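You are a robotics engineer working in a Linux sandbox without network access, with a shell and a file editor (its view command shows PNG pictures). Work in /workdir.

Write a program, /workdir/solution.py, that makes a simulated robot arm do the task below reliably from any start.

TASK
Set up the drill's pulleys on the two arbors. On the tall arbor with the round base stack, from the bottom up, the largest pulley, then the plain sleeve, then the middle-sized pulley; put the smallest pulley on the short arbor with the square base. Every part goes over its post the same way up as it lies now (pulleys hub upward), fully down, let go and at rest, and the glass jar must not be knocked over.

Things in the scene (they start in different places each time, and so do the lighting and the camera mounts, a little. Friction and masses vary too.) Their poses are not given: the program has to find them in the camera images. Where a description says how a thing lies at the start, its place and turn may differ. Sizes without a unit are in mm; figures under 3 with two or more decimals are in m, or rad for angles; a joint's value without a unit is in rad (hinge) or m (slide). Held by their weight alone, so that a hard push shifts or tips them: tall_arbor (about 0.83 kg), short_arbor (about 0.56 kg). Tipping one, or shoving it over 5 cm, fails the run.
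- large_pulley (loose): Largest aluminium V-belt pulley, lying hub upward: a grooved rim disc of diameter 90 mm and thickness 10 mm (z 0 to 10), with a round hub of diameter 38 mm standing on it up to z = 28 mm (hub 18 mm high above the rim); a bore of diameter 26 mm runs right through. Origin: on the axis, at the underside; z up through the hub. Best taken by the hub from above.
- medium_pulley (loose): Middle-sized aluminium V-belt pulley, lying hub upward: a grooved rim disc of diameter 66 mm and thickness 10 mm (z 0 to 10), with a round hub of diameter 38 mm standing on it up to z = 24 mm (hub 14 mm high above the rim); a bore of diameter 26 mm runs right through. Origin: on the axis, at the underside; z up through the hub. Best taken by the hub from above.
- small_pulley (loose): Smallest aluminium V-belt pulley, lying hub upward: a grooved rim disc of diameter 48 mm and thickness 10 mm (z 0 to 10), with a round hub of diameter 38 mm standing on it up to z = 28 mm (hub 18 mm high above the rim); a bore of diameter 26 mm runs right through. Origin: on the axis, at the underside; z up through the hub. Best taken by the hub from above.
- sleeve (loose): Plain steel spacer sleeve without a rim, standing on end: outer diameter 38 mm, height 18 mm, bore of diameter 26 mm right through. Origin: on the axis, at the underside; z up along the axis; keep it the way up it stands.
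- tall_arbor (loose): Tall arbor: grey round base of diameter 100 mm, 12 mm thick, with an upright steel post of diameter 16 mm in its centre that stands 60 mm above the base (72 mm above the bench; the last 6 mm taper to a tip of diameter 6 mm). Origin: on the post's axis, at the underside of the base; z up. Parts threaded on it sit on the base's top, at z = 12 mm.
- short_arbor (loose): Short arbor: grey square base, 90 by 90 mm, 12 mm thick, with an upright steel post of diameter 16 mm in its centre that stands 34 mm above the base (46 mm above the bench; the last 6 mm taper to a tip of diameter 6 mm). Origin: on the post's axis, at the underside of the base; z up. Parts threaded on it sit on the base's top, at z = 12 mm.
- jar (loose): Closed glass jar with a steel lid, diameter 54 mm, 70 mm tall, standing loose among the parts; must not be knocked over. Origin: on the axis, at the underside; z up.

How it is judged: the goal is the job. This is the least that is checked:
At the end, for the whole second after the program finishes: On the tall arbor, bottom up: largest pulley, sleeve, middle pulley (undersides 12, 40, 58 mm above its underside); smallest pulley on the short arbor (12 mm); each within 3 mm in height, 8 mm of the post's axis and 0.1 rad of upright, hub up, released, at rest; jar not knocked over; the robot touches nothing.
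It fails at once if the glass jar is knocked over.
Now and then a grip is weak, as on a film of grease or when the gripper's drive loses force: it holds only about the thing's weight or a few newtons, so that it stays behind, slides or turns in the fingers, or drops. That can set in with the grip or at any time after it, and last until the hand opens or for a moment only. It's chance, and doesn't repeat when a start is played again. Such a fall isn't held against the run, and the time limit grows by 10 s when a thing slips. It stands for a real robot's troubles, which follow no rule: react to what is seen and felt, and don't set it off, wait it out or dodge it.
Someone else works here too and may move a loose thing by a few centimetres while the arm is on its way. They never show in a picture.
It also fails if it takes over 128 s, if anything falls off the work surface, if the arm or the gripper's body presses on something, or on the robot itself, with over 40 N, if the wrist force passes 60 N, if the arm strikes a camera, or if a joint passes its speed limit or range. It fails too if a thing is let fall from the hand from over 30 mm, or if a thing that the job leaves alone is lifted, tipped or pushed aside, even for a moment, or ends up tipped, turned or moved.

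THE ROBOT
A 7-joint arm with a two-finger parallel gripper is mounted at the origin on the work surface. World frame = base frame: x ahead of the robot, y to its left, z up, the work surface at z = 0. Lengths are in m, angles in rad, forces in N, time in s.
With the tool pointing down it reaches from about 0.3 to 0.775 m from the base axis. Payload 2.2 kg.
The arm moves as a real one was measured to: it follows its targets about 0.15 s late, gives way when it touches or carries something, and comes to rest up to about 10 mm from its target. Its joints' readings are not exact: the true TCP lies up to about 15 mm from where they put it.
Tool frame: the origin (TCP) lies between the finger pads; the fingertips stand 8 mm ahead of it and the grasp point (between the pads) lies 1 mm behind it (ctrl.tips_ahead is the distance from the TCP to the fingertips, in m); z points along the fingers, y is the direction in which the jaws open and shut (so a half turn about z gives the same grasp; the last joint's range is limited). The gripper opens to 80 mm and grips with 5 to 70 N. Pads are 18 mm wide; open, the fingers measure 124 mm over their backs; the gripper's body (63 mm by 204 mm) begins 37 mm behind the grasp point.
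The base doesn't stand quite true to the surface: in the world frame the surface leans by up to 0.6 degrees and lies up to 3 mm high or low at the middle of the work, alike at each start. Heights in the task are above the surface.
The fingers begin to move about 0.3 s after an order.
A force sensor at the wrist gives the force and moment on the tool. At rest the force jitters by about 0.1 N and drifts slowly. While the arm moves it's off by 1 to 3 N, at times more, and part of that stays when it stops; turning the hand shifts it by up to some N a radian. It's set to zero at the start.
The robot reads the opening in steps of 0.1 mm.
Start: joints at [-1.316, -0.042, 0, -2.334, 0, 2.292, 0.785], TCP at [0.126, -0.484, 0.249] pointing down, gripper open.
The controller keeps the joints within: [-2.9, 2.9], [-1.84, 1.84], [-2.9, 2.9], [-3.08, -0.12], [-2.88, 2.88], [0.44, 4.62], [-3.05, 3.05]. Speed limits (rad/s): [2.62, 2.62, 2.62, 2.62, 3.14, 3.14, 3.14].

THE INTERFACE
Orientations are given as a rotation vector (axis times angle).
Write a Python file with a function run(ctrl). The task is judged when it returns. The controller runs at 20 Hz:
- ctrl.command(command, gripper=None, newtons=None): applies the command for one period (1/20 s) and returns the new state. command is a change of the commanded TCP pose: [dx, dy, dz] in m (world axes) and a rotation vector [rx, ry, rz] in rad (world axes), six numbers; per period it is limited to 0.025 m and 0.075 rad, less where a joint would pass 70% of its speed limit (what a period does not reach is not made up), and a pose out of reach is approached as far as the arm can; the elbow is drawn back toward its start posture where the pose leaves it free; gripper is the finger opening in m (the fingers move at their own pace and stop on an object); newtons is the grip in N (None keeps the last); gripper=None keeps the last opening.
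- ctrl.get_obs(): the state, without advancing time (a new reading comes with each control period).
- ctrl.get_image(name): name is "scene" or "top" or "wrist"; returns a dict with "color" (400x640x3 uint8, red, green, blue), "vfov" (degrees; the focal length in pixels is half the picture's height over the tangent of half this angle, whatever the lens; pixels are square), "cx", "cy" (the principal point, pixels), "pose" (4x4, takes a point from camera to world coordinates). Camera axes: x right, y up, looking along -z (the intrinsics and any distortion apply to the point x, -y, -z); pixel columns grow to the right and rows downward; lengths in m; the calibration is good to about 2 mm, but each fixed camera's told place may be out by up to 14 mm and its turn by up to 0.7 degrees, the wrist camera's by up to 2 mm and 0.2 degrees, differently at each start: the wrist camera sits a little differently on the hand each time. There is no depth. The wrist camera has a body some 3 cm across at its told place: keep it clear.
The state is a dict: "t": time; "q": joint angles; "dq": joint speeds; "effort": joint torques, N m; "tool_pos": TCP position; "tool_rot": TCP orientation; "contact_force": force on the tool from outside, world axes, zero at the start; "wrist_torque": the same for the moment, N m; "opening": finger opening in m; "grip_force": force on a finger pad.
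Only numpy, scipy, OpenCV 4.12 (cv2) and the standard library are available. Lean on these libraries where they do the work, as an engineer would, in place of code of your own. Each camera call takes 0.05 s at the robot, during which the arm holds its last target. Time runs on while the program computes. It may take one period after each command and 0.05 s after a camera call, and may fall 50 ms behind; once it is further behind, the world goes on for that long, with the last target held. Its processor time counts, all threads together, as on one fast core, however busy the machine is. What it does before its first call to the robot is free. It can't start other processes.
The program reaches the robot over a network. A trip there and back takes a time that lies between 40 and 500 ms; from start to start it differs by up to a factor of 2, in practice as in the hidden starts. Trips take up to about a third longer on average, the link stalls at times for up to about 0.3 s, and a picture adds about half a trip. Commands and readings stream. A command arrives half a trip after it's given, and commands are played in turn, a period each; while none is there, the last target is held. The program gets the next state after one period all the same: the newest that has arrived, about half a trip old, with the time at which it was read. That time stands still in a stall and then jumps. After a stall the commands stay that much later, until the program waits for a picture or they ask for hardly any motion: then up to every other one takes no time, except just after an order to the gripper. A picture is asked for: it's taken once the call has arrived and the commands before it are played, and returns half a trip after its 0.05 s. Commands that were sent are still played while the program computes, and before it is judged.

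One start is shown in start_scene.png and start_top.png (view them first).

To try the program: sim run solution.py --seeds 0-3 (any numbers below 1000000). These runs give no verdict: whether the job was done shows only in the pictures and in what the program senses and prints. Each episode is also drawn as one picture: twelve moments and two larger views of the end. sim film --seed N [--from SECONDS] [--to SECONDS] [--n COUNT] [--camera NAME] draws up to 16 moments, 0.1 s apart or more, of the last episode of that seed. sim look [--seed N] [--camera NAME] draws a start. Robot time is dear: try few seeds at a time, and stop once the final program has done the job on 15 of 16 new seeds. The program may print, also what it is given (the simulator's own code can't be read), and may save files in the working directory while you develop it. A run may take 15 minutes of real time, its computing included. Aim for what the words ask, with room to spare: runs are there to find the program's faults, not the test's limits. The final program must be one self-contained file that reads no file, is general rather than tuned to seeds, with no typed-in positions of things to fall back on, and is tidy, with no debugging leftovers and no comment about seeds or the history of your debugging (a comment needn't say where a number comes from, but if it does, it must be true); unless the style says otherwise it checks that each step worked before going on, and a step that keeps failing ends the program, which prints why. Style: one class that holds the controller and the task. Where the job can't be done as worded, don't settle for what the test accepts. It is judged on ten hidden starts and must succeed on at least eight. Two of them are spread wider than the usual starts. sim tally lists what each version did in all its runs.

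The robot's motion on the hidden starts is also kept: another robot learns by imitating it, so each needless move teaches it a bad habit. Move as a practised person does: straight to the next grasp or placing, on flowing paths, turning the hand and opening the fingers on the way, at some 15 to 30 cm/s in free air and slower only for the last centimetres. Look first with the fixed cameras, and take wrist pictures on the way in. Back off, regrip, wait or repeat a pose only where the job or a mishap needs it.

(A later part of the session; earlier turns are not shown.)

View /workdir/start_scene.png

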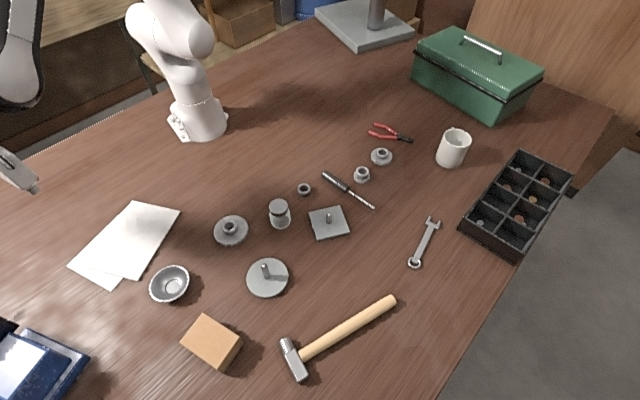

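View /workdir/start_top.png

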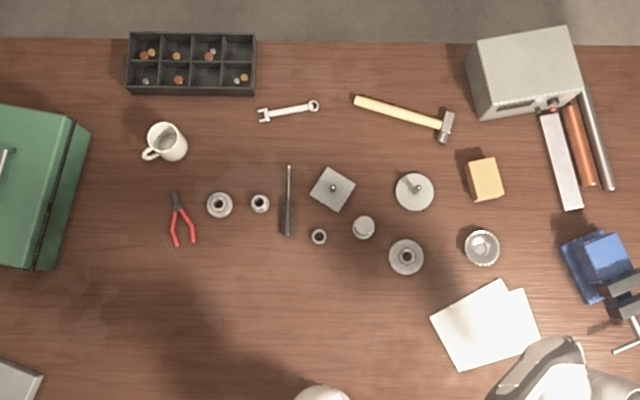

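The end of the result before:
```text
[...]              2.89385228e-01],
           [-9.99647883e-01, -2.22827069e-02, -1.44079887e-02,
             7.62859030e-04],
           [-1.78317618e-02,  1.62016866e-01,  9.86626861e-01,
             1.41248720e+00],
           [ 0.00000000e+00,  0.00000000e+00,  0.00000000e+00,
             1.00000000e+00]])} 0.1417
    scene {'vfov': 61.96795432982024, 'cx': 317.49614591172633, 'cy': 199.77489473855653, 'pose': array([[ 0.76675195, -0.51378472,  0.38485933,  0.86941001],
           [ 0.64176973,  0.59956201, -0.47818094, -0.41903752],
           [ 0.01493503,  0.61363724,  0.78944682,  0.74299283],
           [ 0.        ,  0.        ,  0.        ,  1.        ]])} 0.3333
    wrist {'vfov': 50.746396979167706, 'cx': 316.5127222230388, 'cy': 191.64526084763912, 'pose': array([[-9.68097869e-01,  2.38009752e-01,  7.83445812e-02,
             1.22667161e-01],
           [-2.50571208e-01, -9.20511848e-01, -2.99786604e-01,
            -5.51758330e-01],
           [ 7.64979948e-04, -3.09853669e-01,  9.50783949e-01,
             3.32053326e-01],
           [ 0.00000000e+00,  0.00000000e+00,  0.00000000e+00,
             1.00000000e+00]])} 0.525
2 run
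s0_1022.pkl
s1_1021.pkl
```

```bash
cd /workdir; cat > v.py <<'E'
import pickle,glob,cv2,numpy as np
from scipy.spatial.transform import Rotation as R
np.set_printoptions(precision=4,suppress=True)
for f in sorted(glob.glob('data/s*.pkl')):
    d=pickle.load(open(f,'rb')); o=d['obs']
    T=np.eye(4);T[:3,:3]=R.from_rotvec(o['tool_rot']).as_matrix();T[:3,3]=o['tool_pos']
    print(T); print(np.linalg.inv(T)@d['wrist']['pose'], d['wrist'].keys())
    cv2.imwrite(f[:7]+'_top.png',cv2.resize(d['top']['color'][80:330,150:530,::-1],None,fx=4,fy=4,interpolation=cv2.INTER_CUBIC))
    cv2.imwrite(f[:7]+'_scene.png',cv2.resize(d['scene']['color'][100:330,140:460,::-1],None,fx=4,fy=4,interpolation=cv2.INTER_CUBIC))
E
python3 v.py; for s in 2 3 4 5 6 7 8 9 10 11 12 13; do sim look --seed $s --camera top; done; python3 -c "
import cv2,numpy as np
I=[cv2.imread('pics/look_%d.png'%i) for i in range(3,15)]
print(I[0].shape)
cv2.imwrite('m.png',np.vstack([np.hstack(I[i:i+3]) for i in range(0,12,3)]))"
```

View /workdir/m.png

View /workdir/data/s0_top.png

View /workdir/data/s1_scene.png

```text
[[ 0.2521 -0.9677 -0.0004  0.1258]
 [-0.9677 -0.2521  0.0016 -0.483 ]
 [-0.0016  0.     -1.      0.2486]
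 [ 0.      0.      0.      1.    ]]
[[-0.0016  0.9513  0.3083  0.0656]
 [ 1.      0.0017 -0.0002  0.0204]
 [-0.0008  0.3083 -0.9513 -0.0836]
 [ 0.      0.      0.      1.    ]] dict_keys(['color', 'vfov', 'cx', 'cy', 'pose'])
[[ 0.2521 -0.9677 -0.0004  0.1258]
 [-0.9677 -0.2521  0.0016 -0.483 ]
 [-0.0016  0.     -1.      0.2486]
 [ 0.      0.      0.      1.    ]]
[[-0.0016  0.9513  0.3083  0.0656]
 [ 1.      0.0017 -0.0002  0.0204]
 [-0.0008  0.3083 -0.9513 -0.0836]
 [ 0.      0.      0.      1.    ]] dict_keys(['color', 'vfov', 'cx', 'cy', 'pose'])
picture: /workdir/pics/look_3.png
picture: /workdir/pics/look_4.png
picture: /workdir/pics/look_5.png
picture: /workdir/pics/look_6.png
picture: /workdir/pics/look_7.png
picture: /workdir/pics/look_8.png
picture: /workdir/pics/look_9.png
picture: /workdir/pics/look_10.png
picture: /workdir/pics/look_11.png
picture: /workdir/pics/look_12.png
picture: /workdir/pics/look_13.png
picture: /workdir/pics/look_14.png
(400, 640, 3)
```

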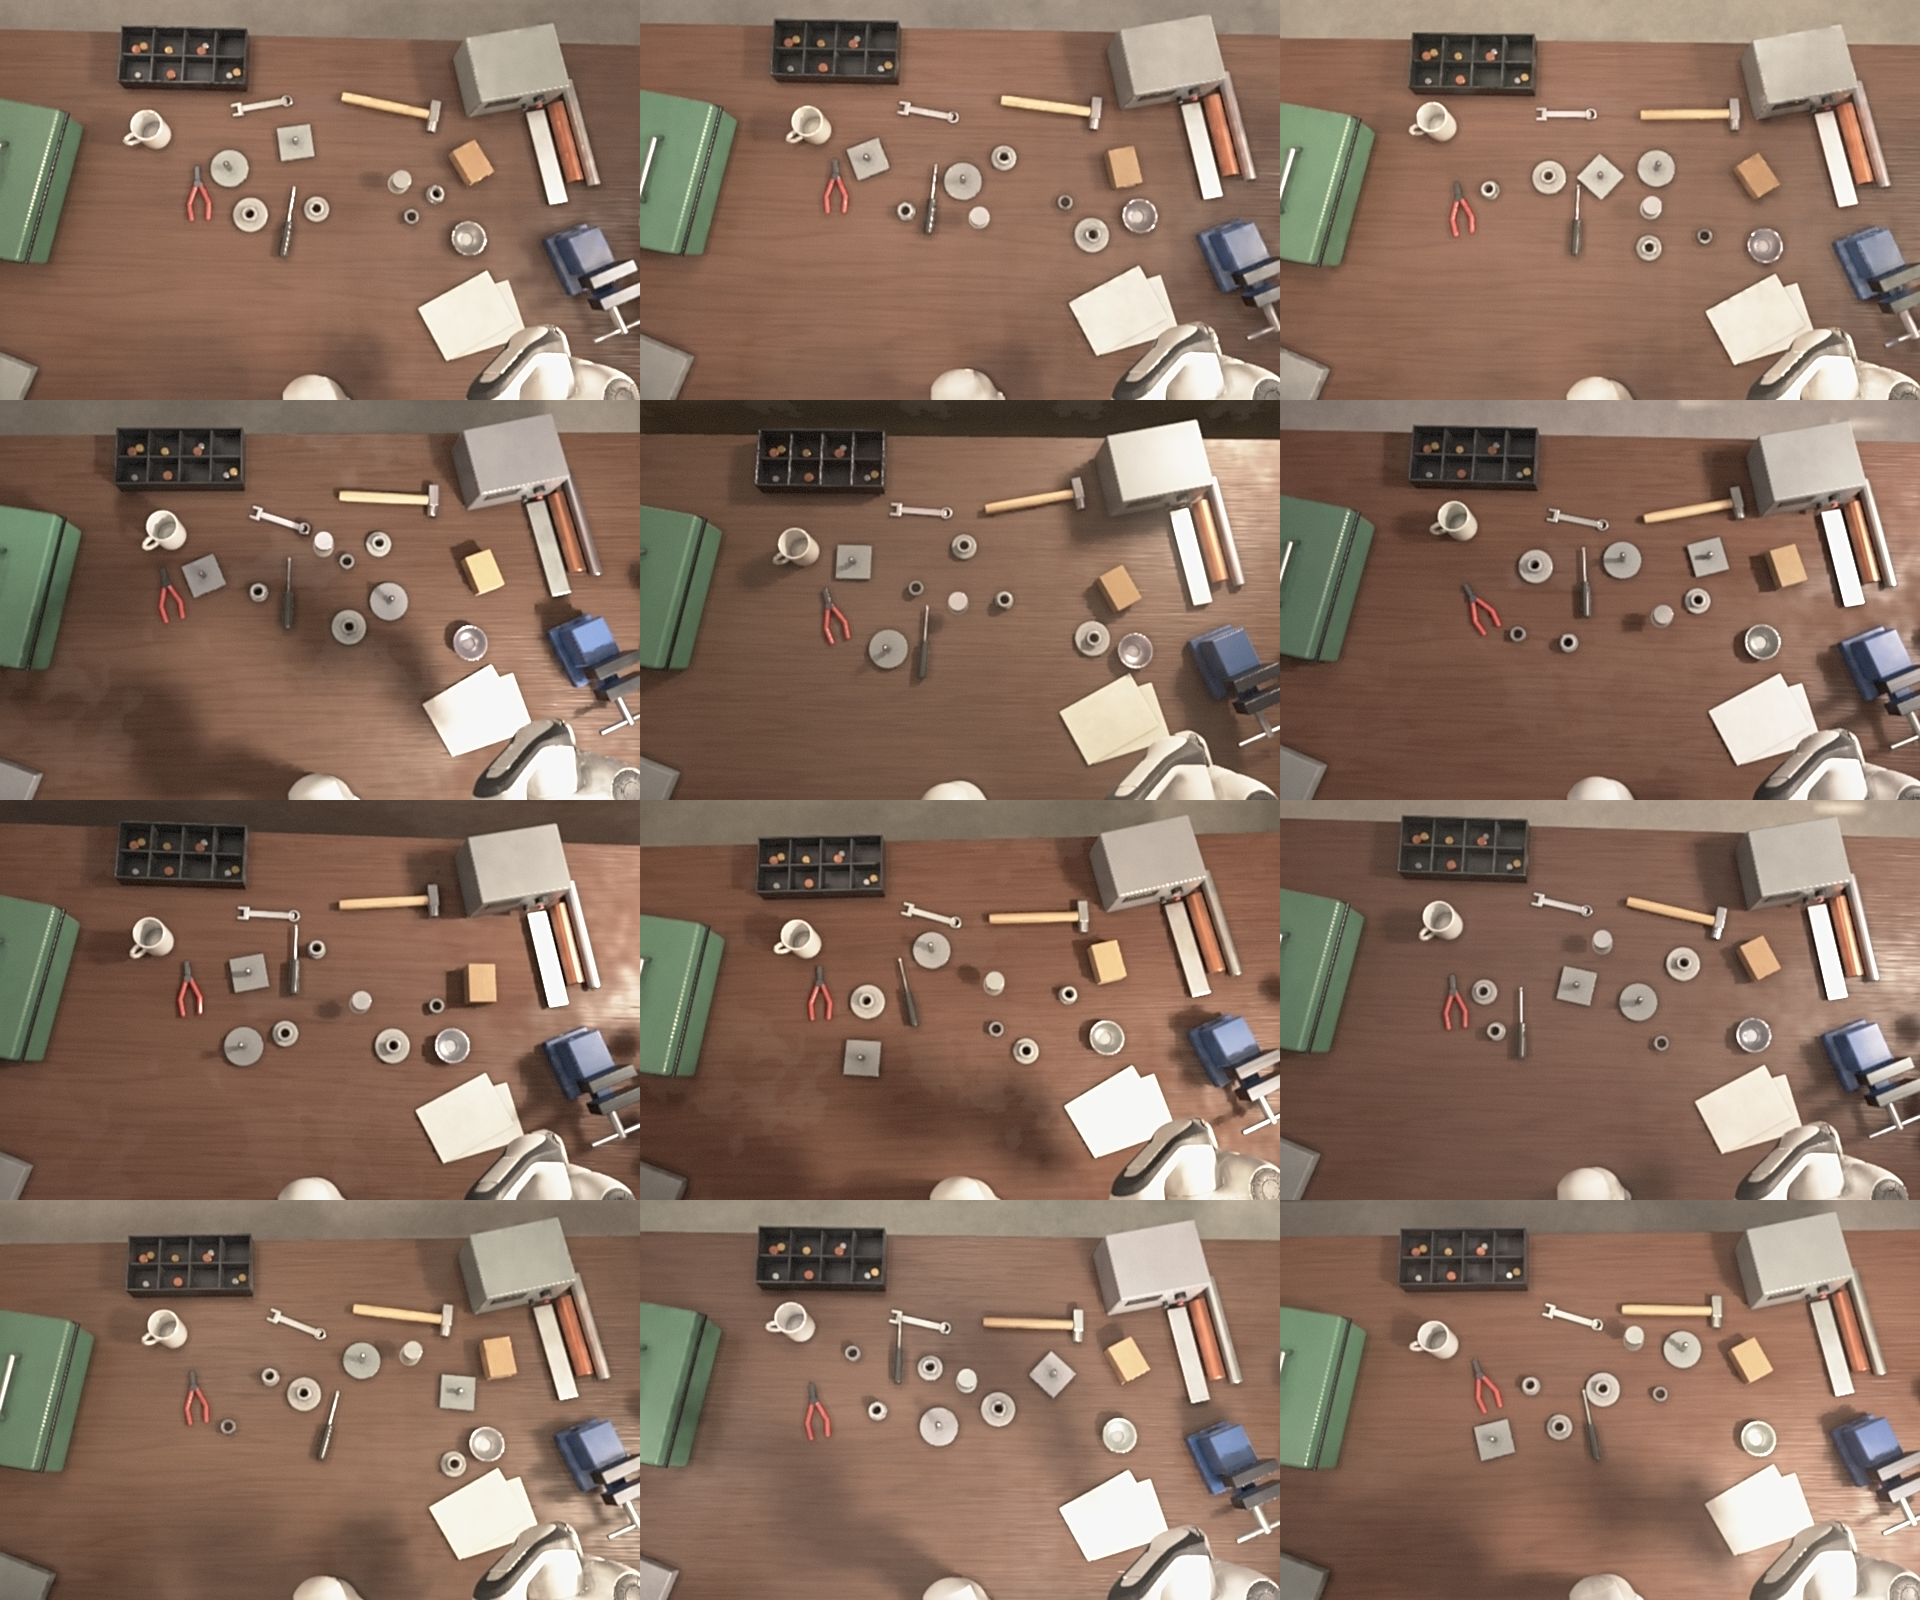

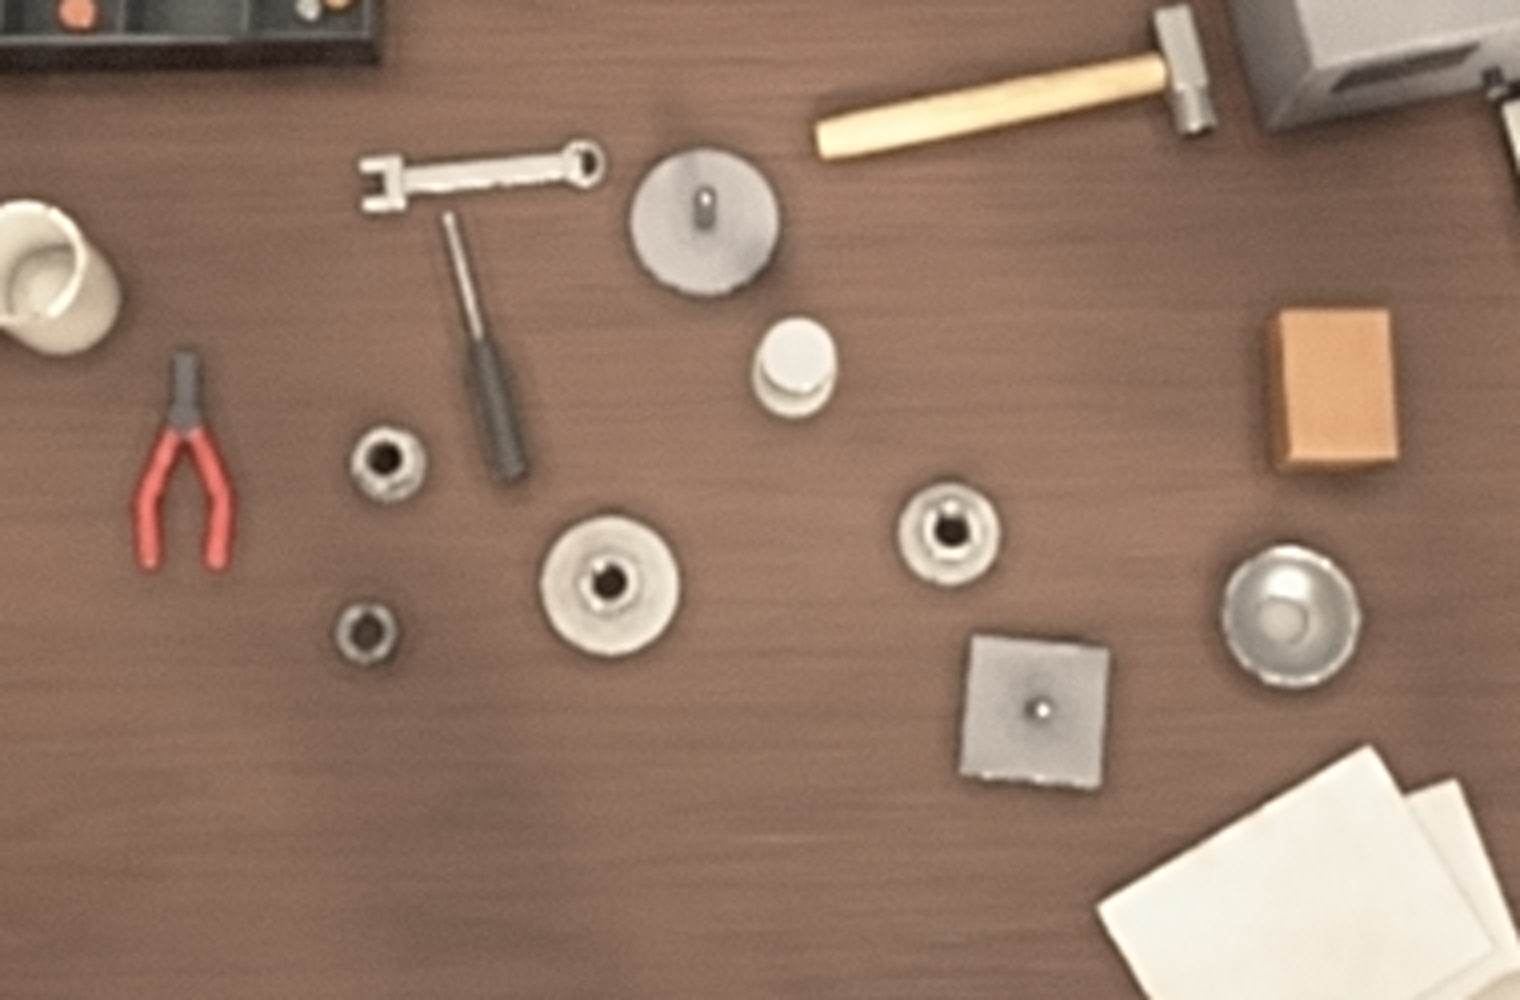

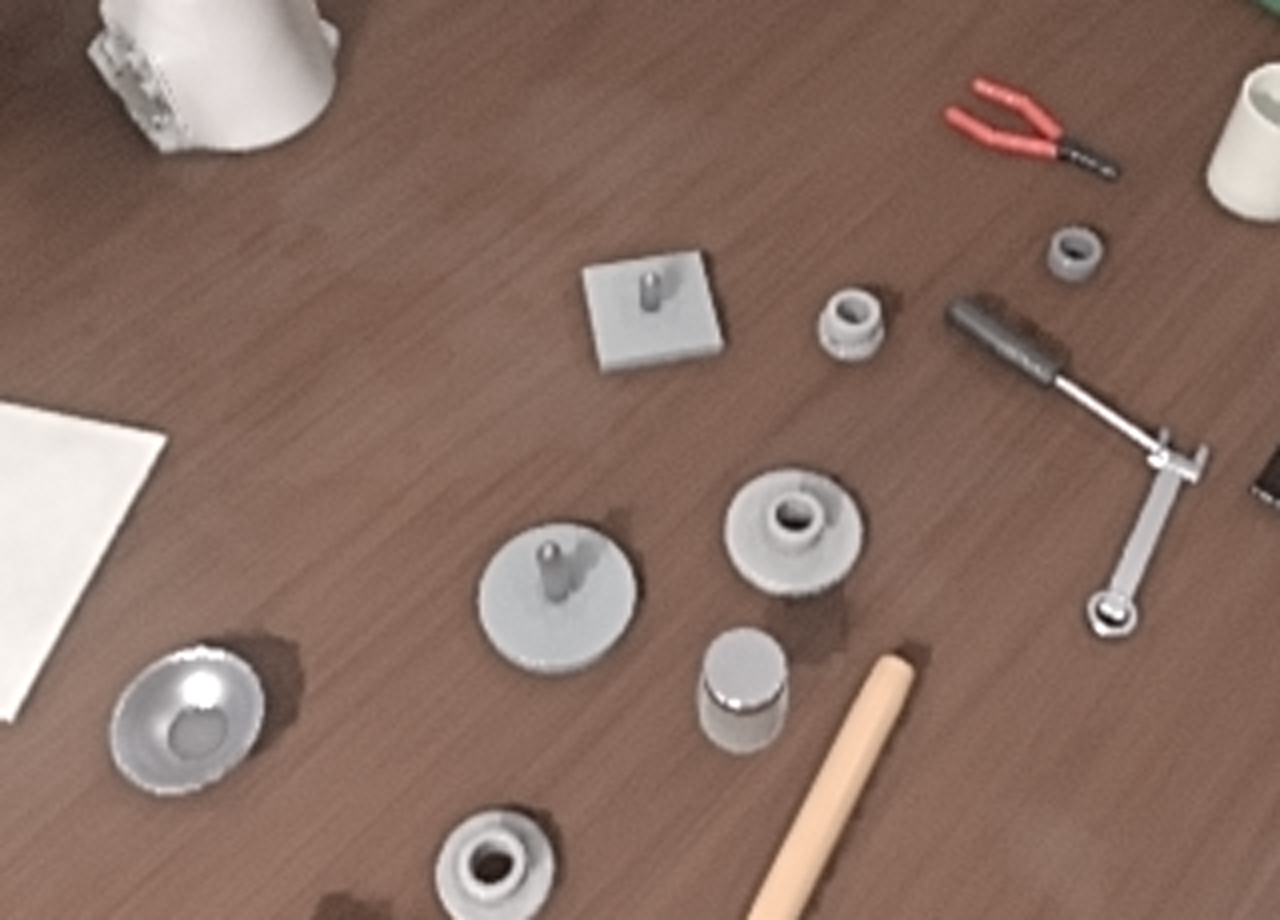

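```bash
cd /workdir; mkdir -p looks; for i in $(seq 3 14); do cp pics/look_$i.png looks/top_$((i-1)).png; done; time (for s in $(seq 14 61); do f=$(sim look --seed $s --camera top | awk '{print $2}'); mv $f looks/top_$s.png; done); python3 -c "
import cv2,numpy as np
I=[cv2.imread('looks/top_%d.png'%i)[70:320,120:520] for i in range(14,44)]
cv2.imwrite('m.png',np.vstack([np.hstack(I[i:i+5]) for i in range(0,30,5)]))
def c(I):
    f=cv2.GaussianBlur(I.astype('f4'),(0,0),0.7)+8
    return np.clip((np.log(f[...,2])-np.log(f[...,0]))*400,0,255).astype('u1')
I=[c(i) for i in I]
cv2.imwrite('m2.png',np.vstack([np.hstack(I[i:i+5]) for i in range(0,30,5)]))
"
```

View /workdir/m.png

View /workdir/m2.png

```text

real	1m34.084s
user	0m1.187s
sys	0m0.372s
```

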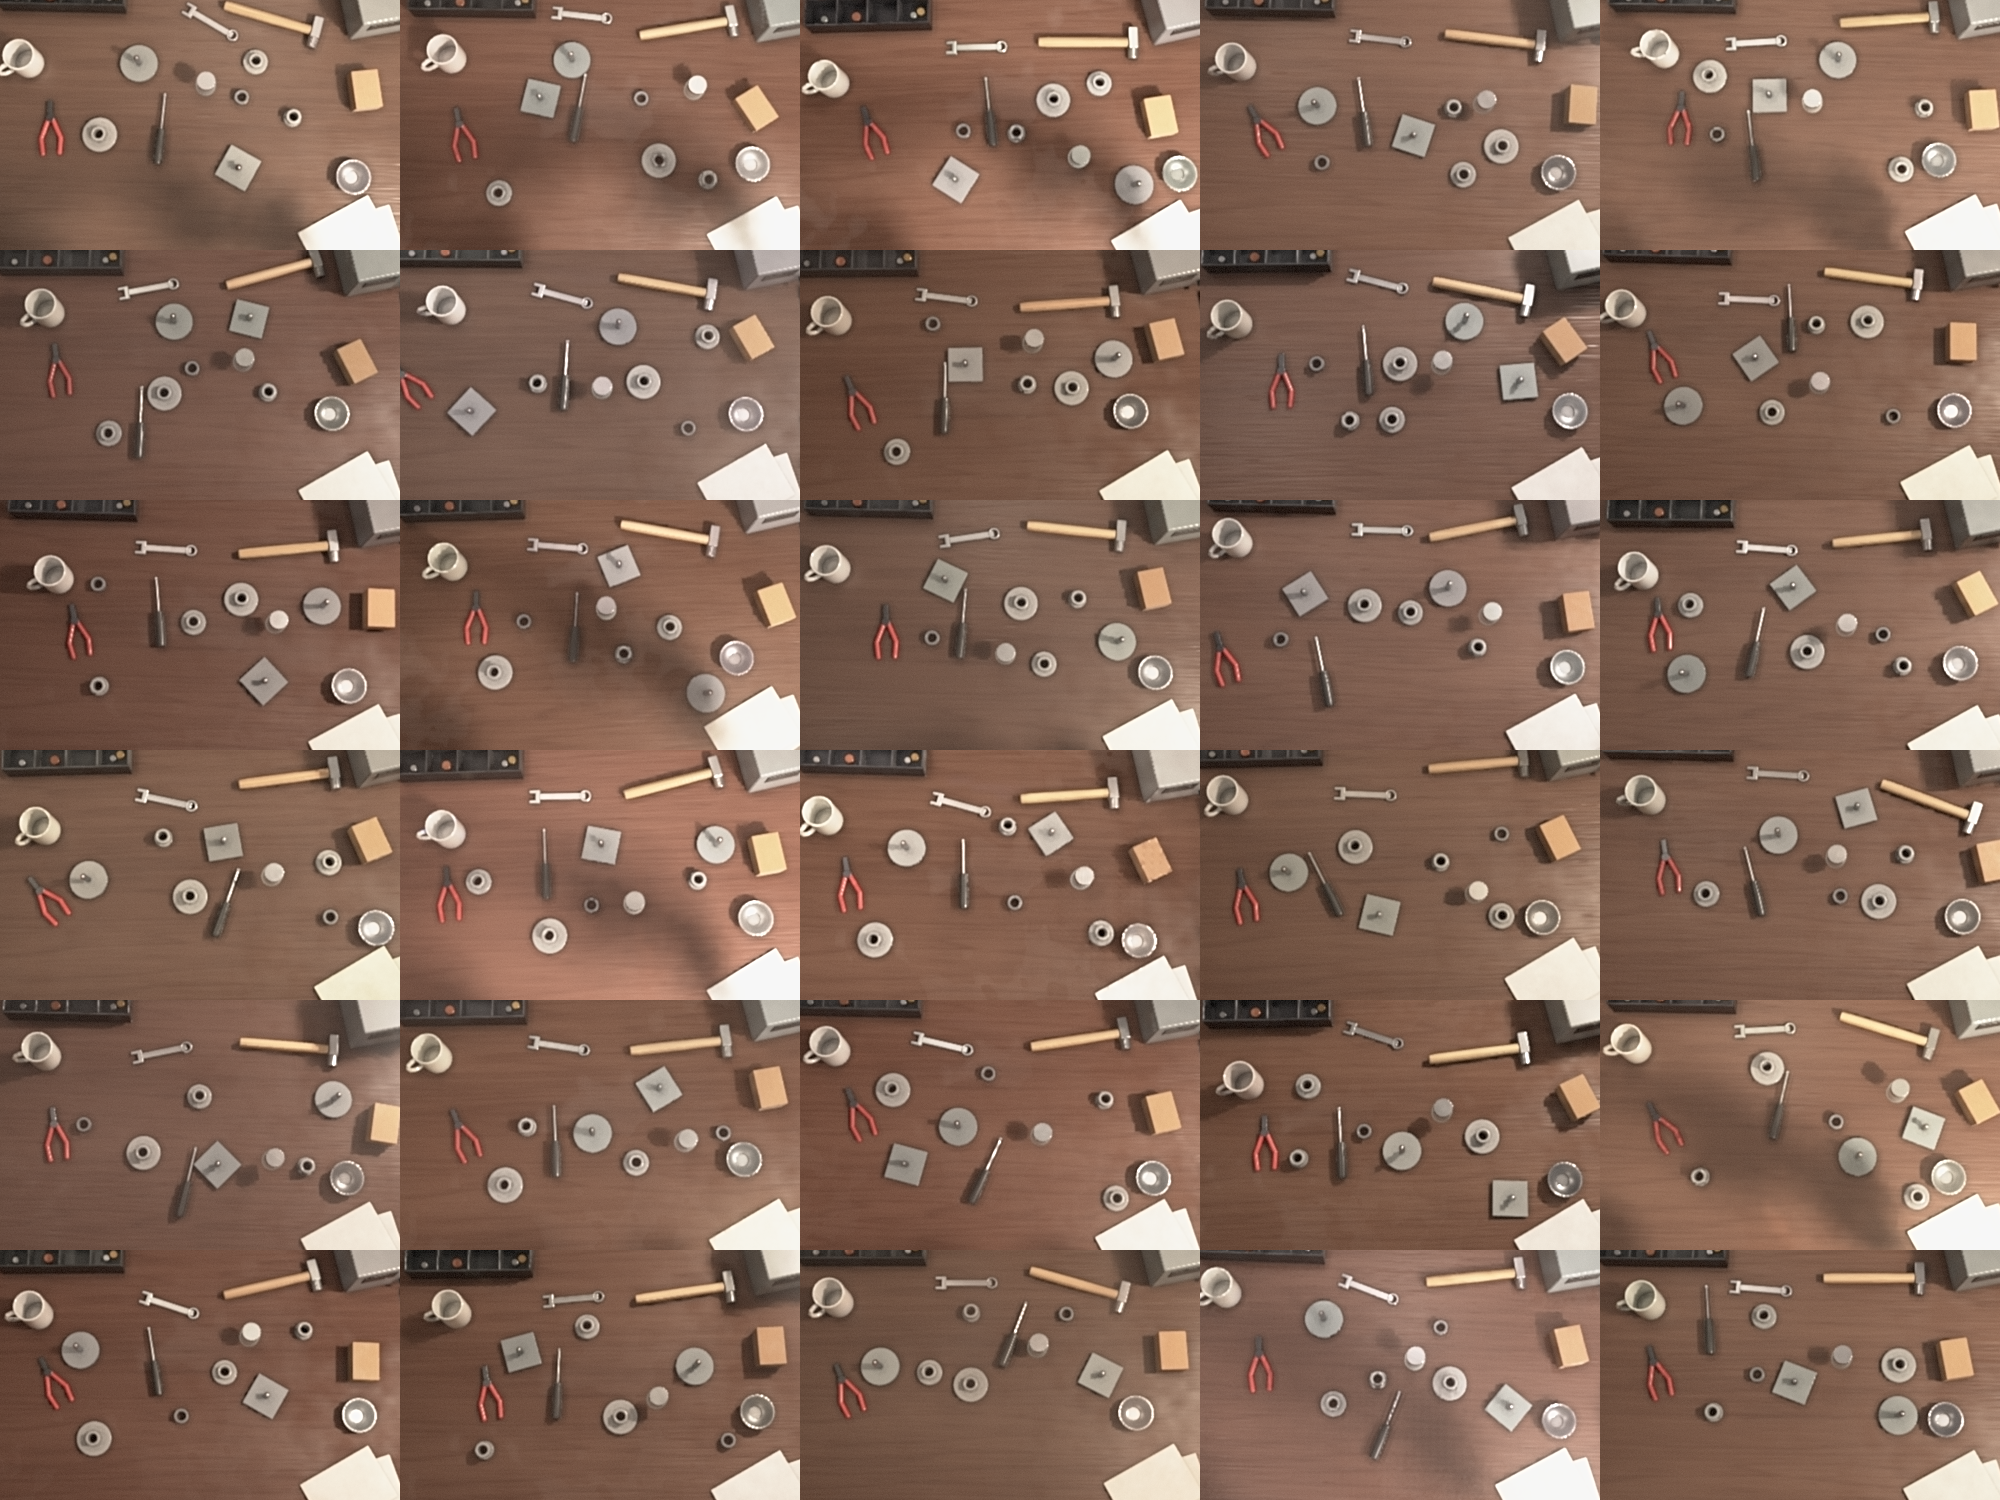

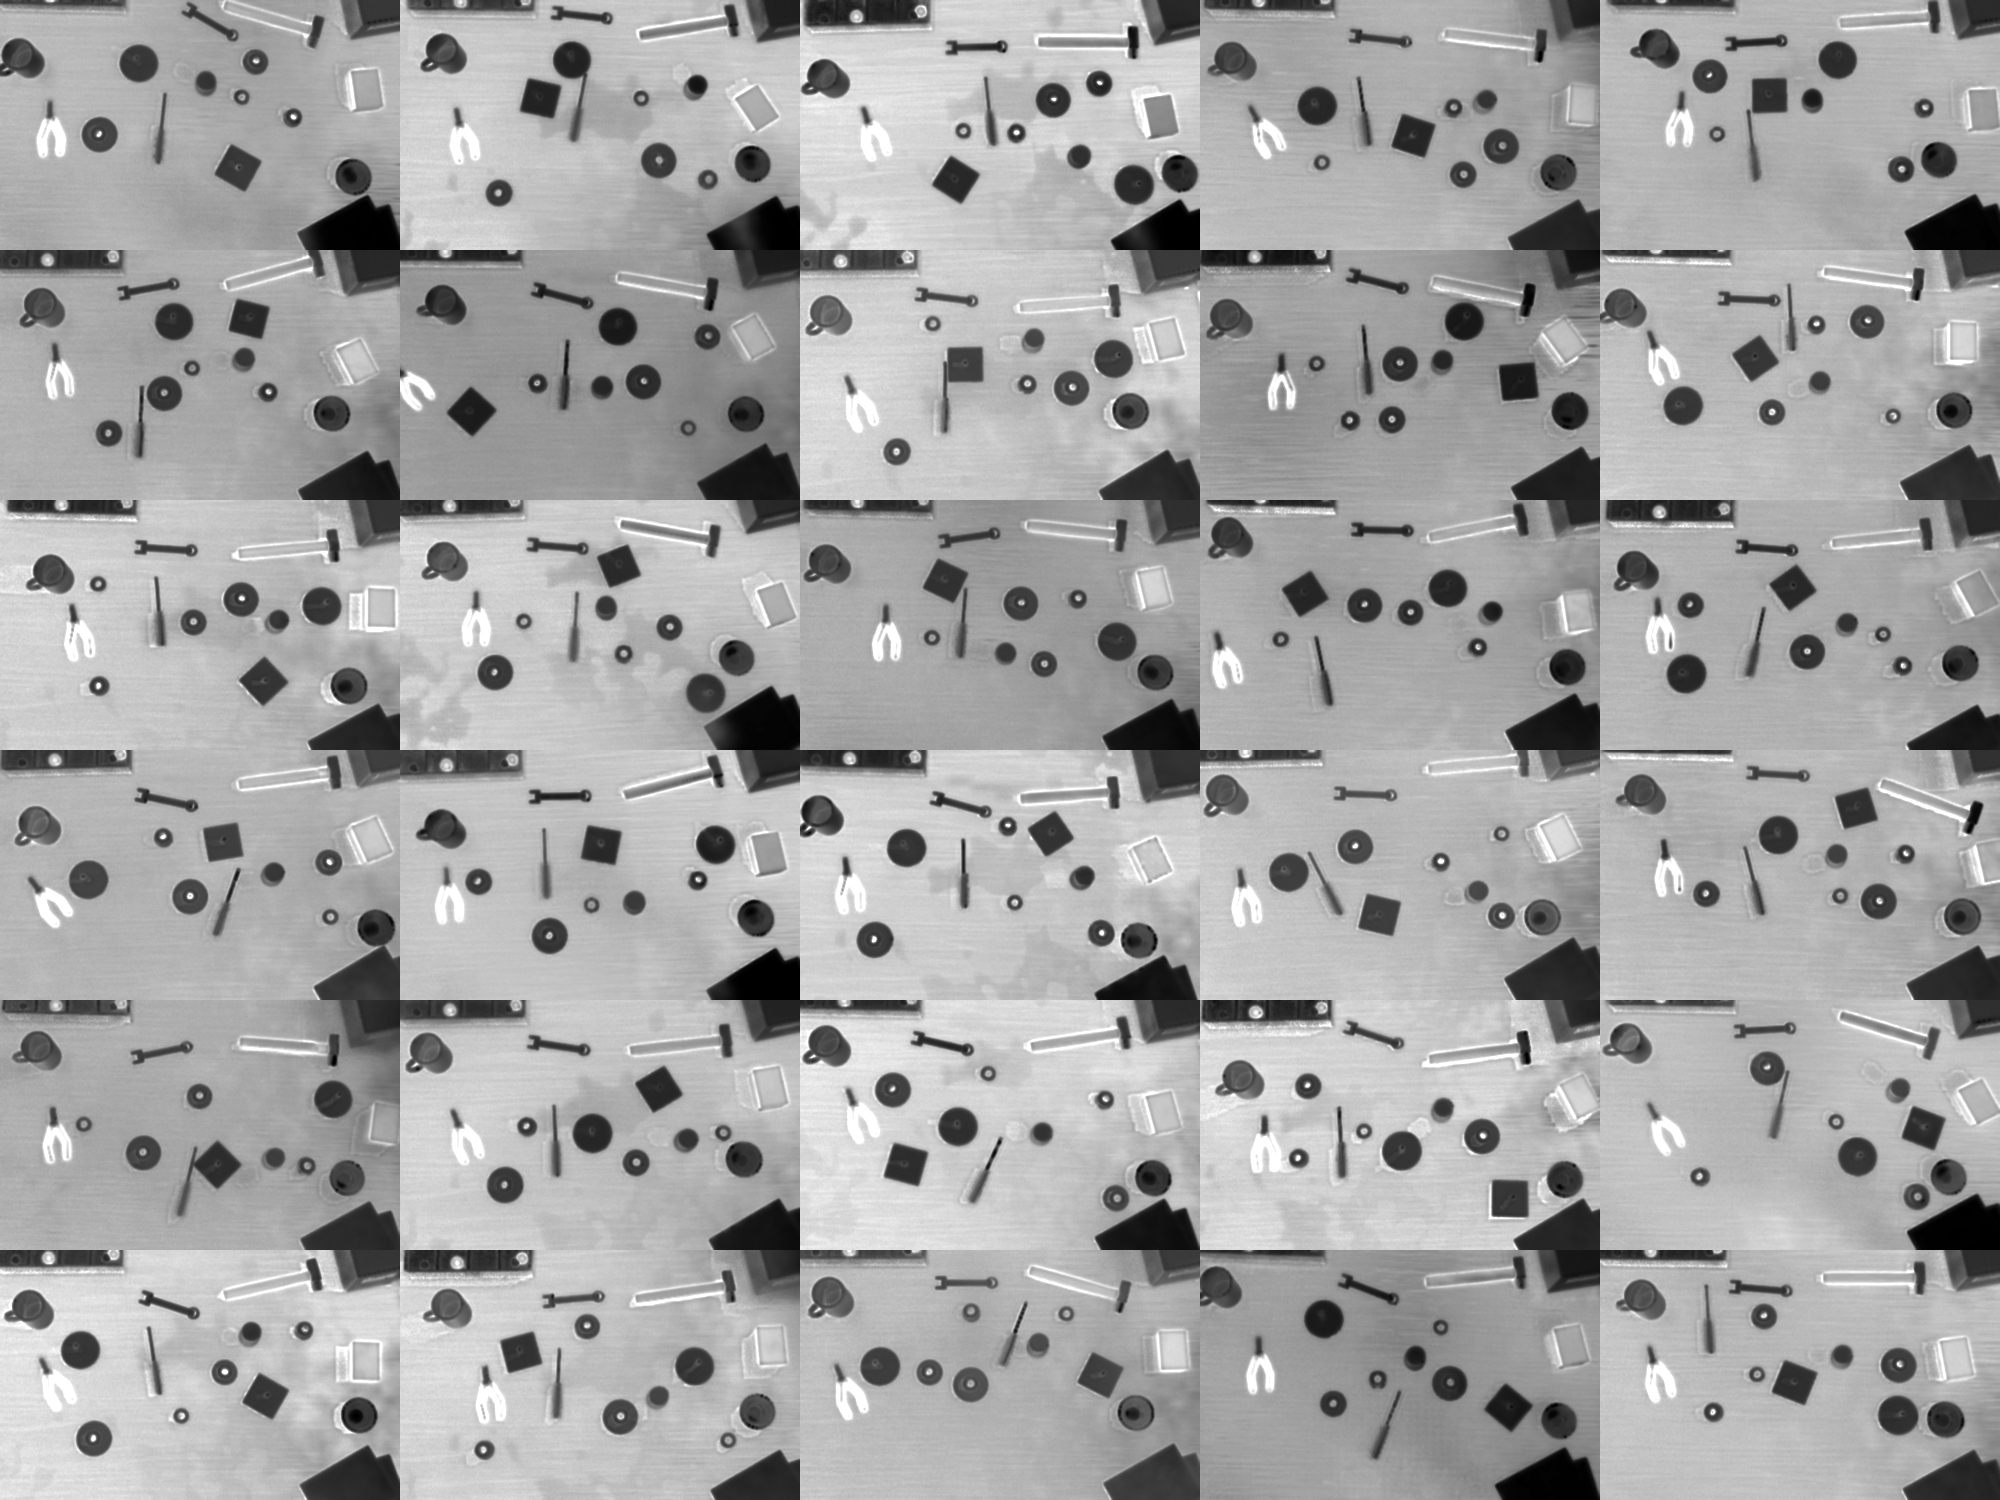

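```bash
cd /workdir; cat > det0.py <<'E'
import numpy as np, cv2
from scipy.spatial.transform import Rotation
SH={ # (radius,z0,z1), bore
'large':([(.045,0,.010),(.019,.010,.028)],.013),
'medium':([(.033,0,.010),(.019,.010,.024)],.013),
'small':([(.024,0,.010),(.019,.010,.028)],.013),
'sleeve':([(.019,0,.018)],.013),
'tall':([(.05,0,.012),(.008,.012,.07)],0),
'short':([(.045,0,.012),(.008,.012,.044)],0),
'jar':([(.027,0,.07)],0)}
def project(im,P):
    T=im['pose']; f=200/np.tan(np.radians(im['vfov'])/2)
    c=(P-T[:3,3])@T[:3,:3]
    return np.stack([im['cx']+f*c[...,0]/-c[...,2], im['cy']+f*c[...,1]/c[...,2]],-1)
X0,Y0,S=.25,-.45,.002
def detect(im):
    xs=X0+S*np.arange(280); ys=Y0+S*np.arange(450)
    G=np.stack([*np.meshgrid(xs,ys,indexing='ij'),np.full((280,450),.01)],-1)
    uv=project(im,G).astype('f4')
    f=cv2.remap(im['color'],uv,None,cv2.INTER_LINEAR,borderMode=cv2.BORDER_REPLICATE).astype('f4')+8
    c=np.log(f[...,0]/f[...,2])
    bg=cv2.medianBlur(np.clip(c*300,0,255).astype('u1'),101)/300
    g=np.clip((bg-c)/(bg-np.percentile(c,3))*1.3,0,1).astype('f4')
    out={}
    for n,(cy,b) in SH.items():
        best=(-1,)
        R=cy[0][0]
        for yaw in (np.arange(0,90,7.5) if n=='short' else [0]):
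            h=int((R*(1.42 if n=='short' else 1)+.012)/S)
            u,v=np.mgrid[-h:h+1,-h:h+1]*S
            if n=='short':
                a=np.radians(yaw); d=np.maximum(abs(u*np.cos(a)+v*np.sin(a)),abs(-u*np.sin(a)+v*np.cos(a)))
            else: d=np.hypot(u,v)
            t=np.clip((R+.001-d)/.004+.5,0,1)
            if b: t*=np.clip((d-b+.002)/.004+.5,0,1)
            w=((d<R+.009)*1.).astype('f4'); w*=np.where((abs(d-R)<.009)|(d<.011),1,.3)
            e=cv2.filter2D(g*g,-1,w/w.sum())-2*cv2.filter2D(g,-1,(w*t/w.sum()).astype('f4'))+(w*t*t).sum()/w.sum()
            i,j=np.unravel_index(e.argmin(),e.shape)
            e2=e.copy(); e2[max(0,i-20):i+20,max(0,j-20):j+20]=9
            if 1-e[i,j]>best[0]: best=(1-e[i,j],np.array([xs[i],ys[j]]),yaw,1-e2.min())
        out[n]=best
    return out,g
if __name__=='__main__':
    import pickle,glob,time
    im=pickle.load(open(glob.glob('data/s0*pkl')[0],'rb'))['top']
    P=[]
    for s in range(2,62):
        im['color']=cv2.imread('looks/top_%d.png'%s)[...,::-1].copy()
        t=time.time();o,g=detect(im)
        print(s,' '.join('%s %.2f/%.2f'%(n,1-v[0],1-v[3]) for n,v in o.items()),'%.2f'%(time.time()-t))
        P.append([v[1] for v in o.values()])
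    P=np.array(P);print(P.min(0),P.max(0))
E
python3 det0.py
```

```text
2 large 0.03/0.06 medium 0.03/0.13 small 0.05/0.12 sleeve 0.03/0.16 tall 0.03/0.12 short 0.03/0.14 jar 0.10/0.10 0.20
3 large 0.02/0.10 medium 0.04/0.17 small 0.03/0.11 sleeve 0.03/0.16 tall 0.01/0.03 short 0.03/0.13 jar 0.05/0.12 0.18
4 large 0.02/0.07 medium 0.02/0.13 small 0.06/0.13 sleeve 0.03/0.20 tall 0.00/0.12 short 0.02/0.12 jar 0.09/0.11 0.18
5 large 0.02/0.08 medium 0.06/0.14 small 0.05/0.10 sleeve 0.05/0.15 tall 0.02/0.09 short 0.06/0.13 jar 0.09/0.09 0.18
6 large 0.03/0.20 medium 0.03/0.18 small 0.03/0.10 sleeve 0.04/0.16 tall 0.03/0.11 short 0.06/0.14 jar 0.04/0.16 0.18
7 large 0.06/0.09 medium 0.04/0.15 small 0.03/0.08 sleeve 0.08/0.20 tall 0.03/0.07 short 0.03/0.14 jar 0.06/0.11 0.18
8 large 0.03/0.08 medium 0.03/0.15 small 0.05/0.11 sleeve 0.04/0.18 tall 0.03/0.08 short 0.05/0.14 jar 0.06/0.10 0.18
9 large 0.04/0.07 medium 0.02/0.14 small 0.05/0.11 sleeve 0.04/0.16 tall 0.02/0.09 short 0.04/0.13 jar 0.09/0.11 0.18
10 large 0.03/0.07 medium 0.03/0.13 small 0.04/0.13 sleeve 0.02/0.20 tall 0.01/0.09 short 0.02/0.12 jar 0.09/0.12 0.18
11 large 0.02/0.11 medium 0.03/0.14 small 0.04/0.11 sleeve 0.03/0.21 tall 0.01/0.12 short 0.01/0.12 jar 0.09/0.13 0.18
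12 large 0.02/0.07 medium 0.03/0.13 small 0.05/0.08 sleeve 0.09/0.19 tall 0.02/0.10 short 0.02/0.13 jar 0.07/0.09 0.18
13 large 0.06/0.09 medium 0.02/0.14 small 0.04/0.11 sleeve 0.02/0.18 tall 0.02/0.07 short 0.03/0.13 jar 0.08/0.09 0.18
14 large 0.05/0.07 medium 0.03/0.13 small 0.05/0.10 sleeve 0.04/0.19 tall 0.04/0.10 short 0.02/0.14 jar 0.10/0.12 0.19
15 large 0.01/0.07 medium 0.04/0.15 small 0.03/0.09 sleeve 0.05/0.16 tall 0.04/0.10 short 0.03/0.13 jar 0.08/0.10 0.19
16 large 0.04/0.20 medium 0.06/0.13 small 0.03/0.10 sleeve 0.05/0.15 tall 0.02/0.10 short 0.04/0.12 jar 0.12/0.12 0.18
17 large 0.02/0.08 medium 0.02/0.15 small 0.04/0.10 sleeve 0.04/0.18 tall 0.04/0.08 short 0.04/0.13 jar 0.05/0.10 0.18
18 large 0.04/0.07 medium 0.02/0.14 small 0.05/0.11 sleeve 0.03/0.19 tall 0.02/0.08 short 0.03/0.08 jar 0.09/0.10 0.18
19 large 0.03/0.07 medium 0.03/0.15 small 0.04/0.11 sleeve 0.04/0.19 tall 0.02/0.10 short 0.02/0.13 jar 0.07/0.11 0.18
20 large 0.02/0.07 medium 0.03/0.16 small 0.04/0.14 sleeve 0.02/0.20 tall 0.03/0.09 short 0.06/0.13 jar 0.05/0.10 0.18
21 large 0.02/0.08 medium 0.04/0.14 small 0.03/0.08 sleeve 0.06/0.18 tall 0.01/0.09 short 0.07/0.14 jar 0.07/0.13 0.18
22 large 0.04/0.17 medium 0.03/0.15 small 0.03/0.09 sleeve 0.06/0.18 tall 0.05/0.11 short 0.07/0.12 jar 0.05/0.12 0.19
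23 large 0.02/0.07 medium 0.01/0.18 small 0.04/0.13 sleeve 0.03/0.20 tall 0.02/0.10 short 0.03/0.13 jar 0.04/0.12 0.19
24 large 0.03/0.08 medium 0.03/0.17 small 0.05/0.08 sleeve 0.10/0.19 tall 0.02/0.10 short 0.04/0.13 jar 0.05/0.09 0.19
25 large 0.03/0.07 medium 0.02/0.14 small 0.03/0.10 sleeve 0.06/0.17 tall 0.02/0.11 short 0.04/0.12 jar 0.11/0.13 0.18
26 large 0.02/0.06 medium 0.01/0.21 small 0.04/0.10 sleeve 0.05/0.20 tall 0.01/0.12 short 0.04/0.12 jar 0.02/0.12 0.18
27 large 0.03/0.12 medium 0.03/0.18 small 0.04/0.09 sleeve 0.07/0.19 tall 0.01/0.12 short 0.04/0.13 jar 0.04/0.12 0.19
28 large 0.02/0.08 medium 0.05/0.18 small 0.04/0.11 sleeve 0.04/0.20 tall 0.02/0.08 short 0.03/0.13 jar 0.04/0.12 0.19
29 large 0.03/0.17 medium 0.04/0.14 small 0.05/0.11 sleeve 0.03/0.20 tall 0.03/0.12 short 0.03/0.14 jar 0.07/0.09 0.18
30 large 0.03/0.10 medium 0.05/0.15 small 0.05/0.11 sleeve 0.03/0.15 tall 0.03/0.06 short 0.04/0.13 jar 0.07/0.10 0.21
31 large 0.05/0.07 medium 0.03/0.12 small 0.06/0.11 sleeve 0.04/0.21 tall 0.04/0.10 short 0.02/0.14 jar 0.09/0.13 0.21
32 large 0.04/0.08 medium 0.02/0.19 small 0.03/0.09 sleeve 0.03/0.13 tall 0.04/0.11 short 0.03/0.15 jar 0.04/0.14 0.21
33 large 0.03/0.10 medium 0.04/0.16 small 0.06/0.10 sleeve 0.04/0.16 tall 0.05/0.07 short 0.06/0.13 jar 0.05/0.09 0.21
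34 large 0.02/0.06 medium 0.03/0.16 small 0.05/0.10 sleeve 0.04/0.13 tall 0.00/0.12 short 0.04/0.12 jar 0.05/0.15 0.21
35 large 0.05/0.09 medium 0.03/0.12 small 0.06/0.09 sleeve 0.05/0.19 tall 0.05/0.06 short 0.06/0.13 jar 0.08/0.09 0.20
36 large 0.07/0.07 medium 0.03/0.15 small 0.05/0.08 sleeve 0.05/0.19 tall 0.04/0.06 short 0.06/0.13 jar 0.05/0.11 0.21
37 large 0.04/0.08 medium 0.07/0.14 small 0.05/0.10 sleeve 0.04/0.17 tall 0.03/0.10 short 0.04/0.15 jar 0.07/0.08 0.20
38 large 0.04/0.07 medium 0.02/0.15 small 0.03/0.11 sleeve 0.02/0.16 tall 0.01/0.12 short 0.02/0.12 jar 0.07/0.12 0.20
39 large 0.03/0.07 medium 0.02/0.14 small 0.06/0.11 sleeve 0.03/0.20 tall 0.04/0.10 short 0.01/0.14 jar 0.07/0.09 0.20
40 large 0.01/0.08 medium 0.03/0.19 small 0.04/0.13 sleeve 0.02/0.18 tall 0.02/0.09 short 0.03/0.12 jar 0.05/0.10 0.20
41 large 0.02/0.10 medium 0.03/0.14 small 0.05/0.10 sleeve 0.03/0.18 tall 0.05/0.09 short 0.02/0.14 jar 0.08/0.10 0.20
42 large 0.03/0.07 medium 0.03/0.13 small 0.03/0.10 sleeve 0.04/0.15 tall 0.06/0.11 short 0.03/0.13 jar 0.11/0.14 0.21
43 large 0.04/0.10 medium 0.05/0.14 small 0.04/0.09 sleeve 0.05/0.18 tall 0.03/0.06 short 0.04/0.13 jar 0.06/0.09 0.20
44 large 0.04/0.07 medium 0.05/0.13 small 0.04/0.09 sleeve 0.07/0.18 tall 0.02/0.11 short 0.03/0.13 jar 0.10/0.11 0.20
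45 large 0.04/0.17 medium 0.05/0.17 small 0.06/0.09 sleeve 0.04/0.19 tall 0.03/0.12 short 0.03/0.13 jar 0.04/0.10 0.20
46 large 0.02/0.07 medium 0.04/0.13 small 0.06/0.11 sleeve 0.04/0.16 tall 0.02/0.12 short 0.03/0.13 jar 0.09/0.11 0.20
47 large 0.02/0.10 medium 0.03/0.17 small 0.05/0.10 sleeve 0.04/0.17 tall 0.04/0.07 short 0.05/0.14 jar 0.05/0.11 0.19
48 large 0.04/0.08 medium 0.03/0.18 small 0.06/0.09 sleeve 0.06/0.19 tall 0.03/0.09 short 0.04/0.12 jar 0.04/0.09 0.19
49 large 0.04/0.16 medium 0.04/0.14 small 0.07/0.09 sleeve 0.06/0.17 tall 0.02/0.10 short 0.04/0.13 jar 0.07/0.08 0.20
50 large 0.09/0.10 medium 0.05/0.12 small 0.04/0.08 sleeve 0.05/0.18 tall 0.06/0.06 short 0.09/0.14 jar 0.11/0.11 0.21
51 large 0.01/0.13 medium 0.05/0.15 small 0.03/0.12 sleeve 0.04/0.20 tall 0.01/0.11 short 0.03/0.12 jar 0.07/0.10 0.20
52 large 0.03/0.08 medium 0.02/0.15 small 0.04/0.08 sleeve 0.06/0.20 tall 0.02/0.08 short 0.02/0.13 jar 0.05/0.11 0.21
53 large 0.02/0.07 medium 0.03/0.14 small 0.05/0.09 sleeve 0.04/0.18 tall 0.02/0.09 short 0.05/0.13 jar 0.07/0.10 0.21
54 large 0.04/0.07 medium 0.02/0.15 small 0.03/0.09 sleeve 0.05/0.21 tall 0.03/0.09 short 0.05/0.13 jar 0.07/0.11 0.21
55 large 0.03/0.06 medium 0.02/0.14 small 0.06/0.12 sleeve 0.02/0.21 tall 0.01/0.12 short 0.01/0.12 jar 0.09/0.10 0.20
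56 large 0.03/0.06 medium 0.01/0.13 small 0.05/0.11 sleeve 0.03/0.17 tall 0.02/0.12 short 0.02/0.13 jar 0.06/0.10 0.20
57 large 0.02/0.09 medium 0.04/0.11 small 0.03/0.10 sleeve 0.03/0.20 tall 0.03/0.08 short 0.02/0.13 jar 0.13/0.14 0.20
58 large 0.01/0.09 medium 0.03/0.13 small 0.05/0.12 sleeve 0.02/0.15 tall 0.01/0.07 short 0.02/0.12 jar 0.09/0.11 0.20
59 large 0.03/0.07 medium 0.05/0.14 small 0.06/0.10 sleeve 0.04/0.19 tall 0.01/0.11 short 0.05/0.13 jar 0.09/0.15 0.20
60 large 0.02/0.08 medium 0.02/0.17 small 0.04/0.13 sleeve 0.02/0.19 tall 0.02/0.11 short 0.02/0.12 jar 0.05/0.10 0.20
61 large 0.03/0.08 medium 0.03/0.14 small 0.07/0.10 sleeve 0.05/0.19 tall 0.01/0.09 short 0.02/0.13 jar 0.07/0.07 0.20
[[ 0.368 -0.37 ]
 [ 0.334 -0.334]
 [ 0.342 -0.306]
 [ 0.354 -0.312]
 [ 0.35  -0.33 ]
 [ 0.334 -0.338]
 [ 0.422 -0.406]] [[0.694 0.362]
 [0.706 0.354]
 [0.71  0.362]
 [0.7   0.376]
 [0.718 0.352]
 [0.716 0.372]
 [0.808 0.448]]
```

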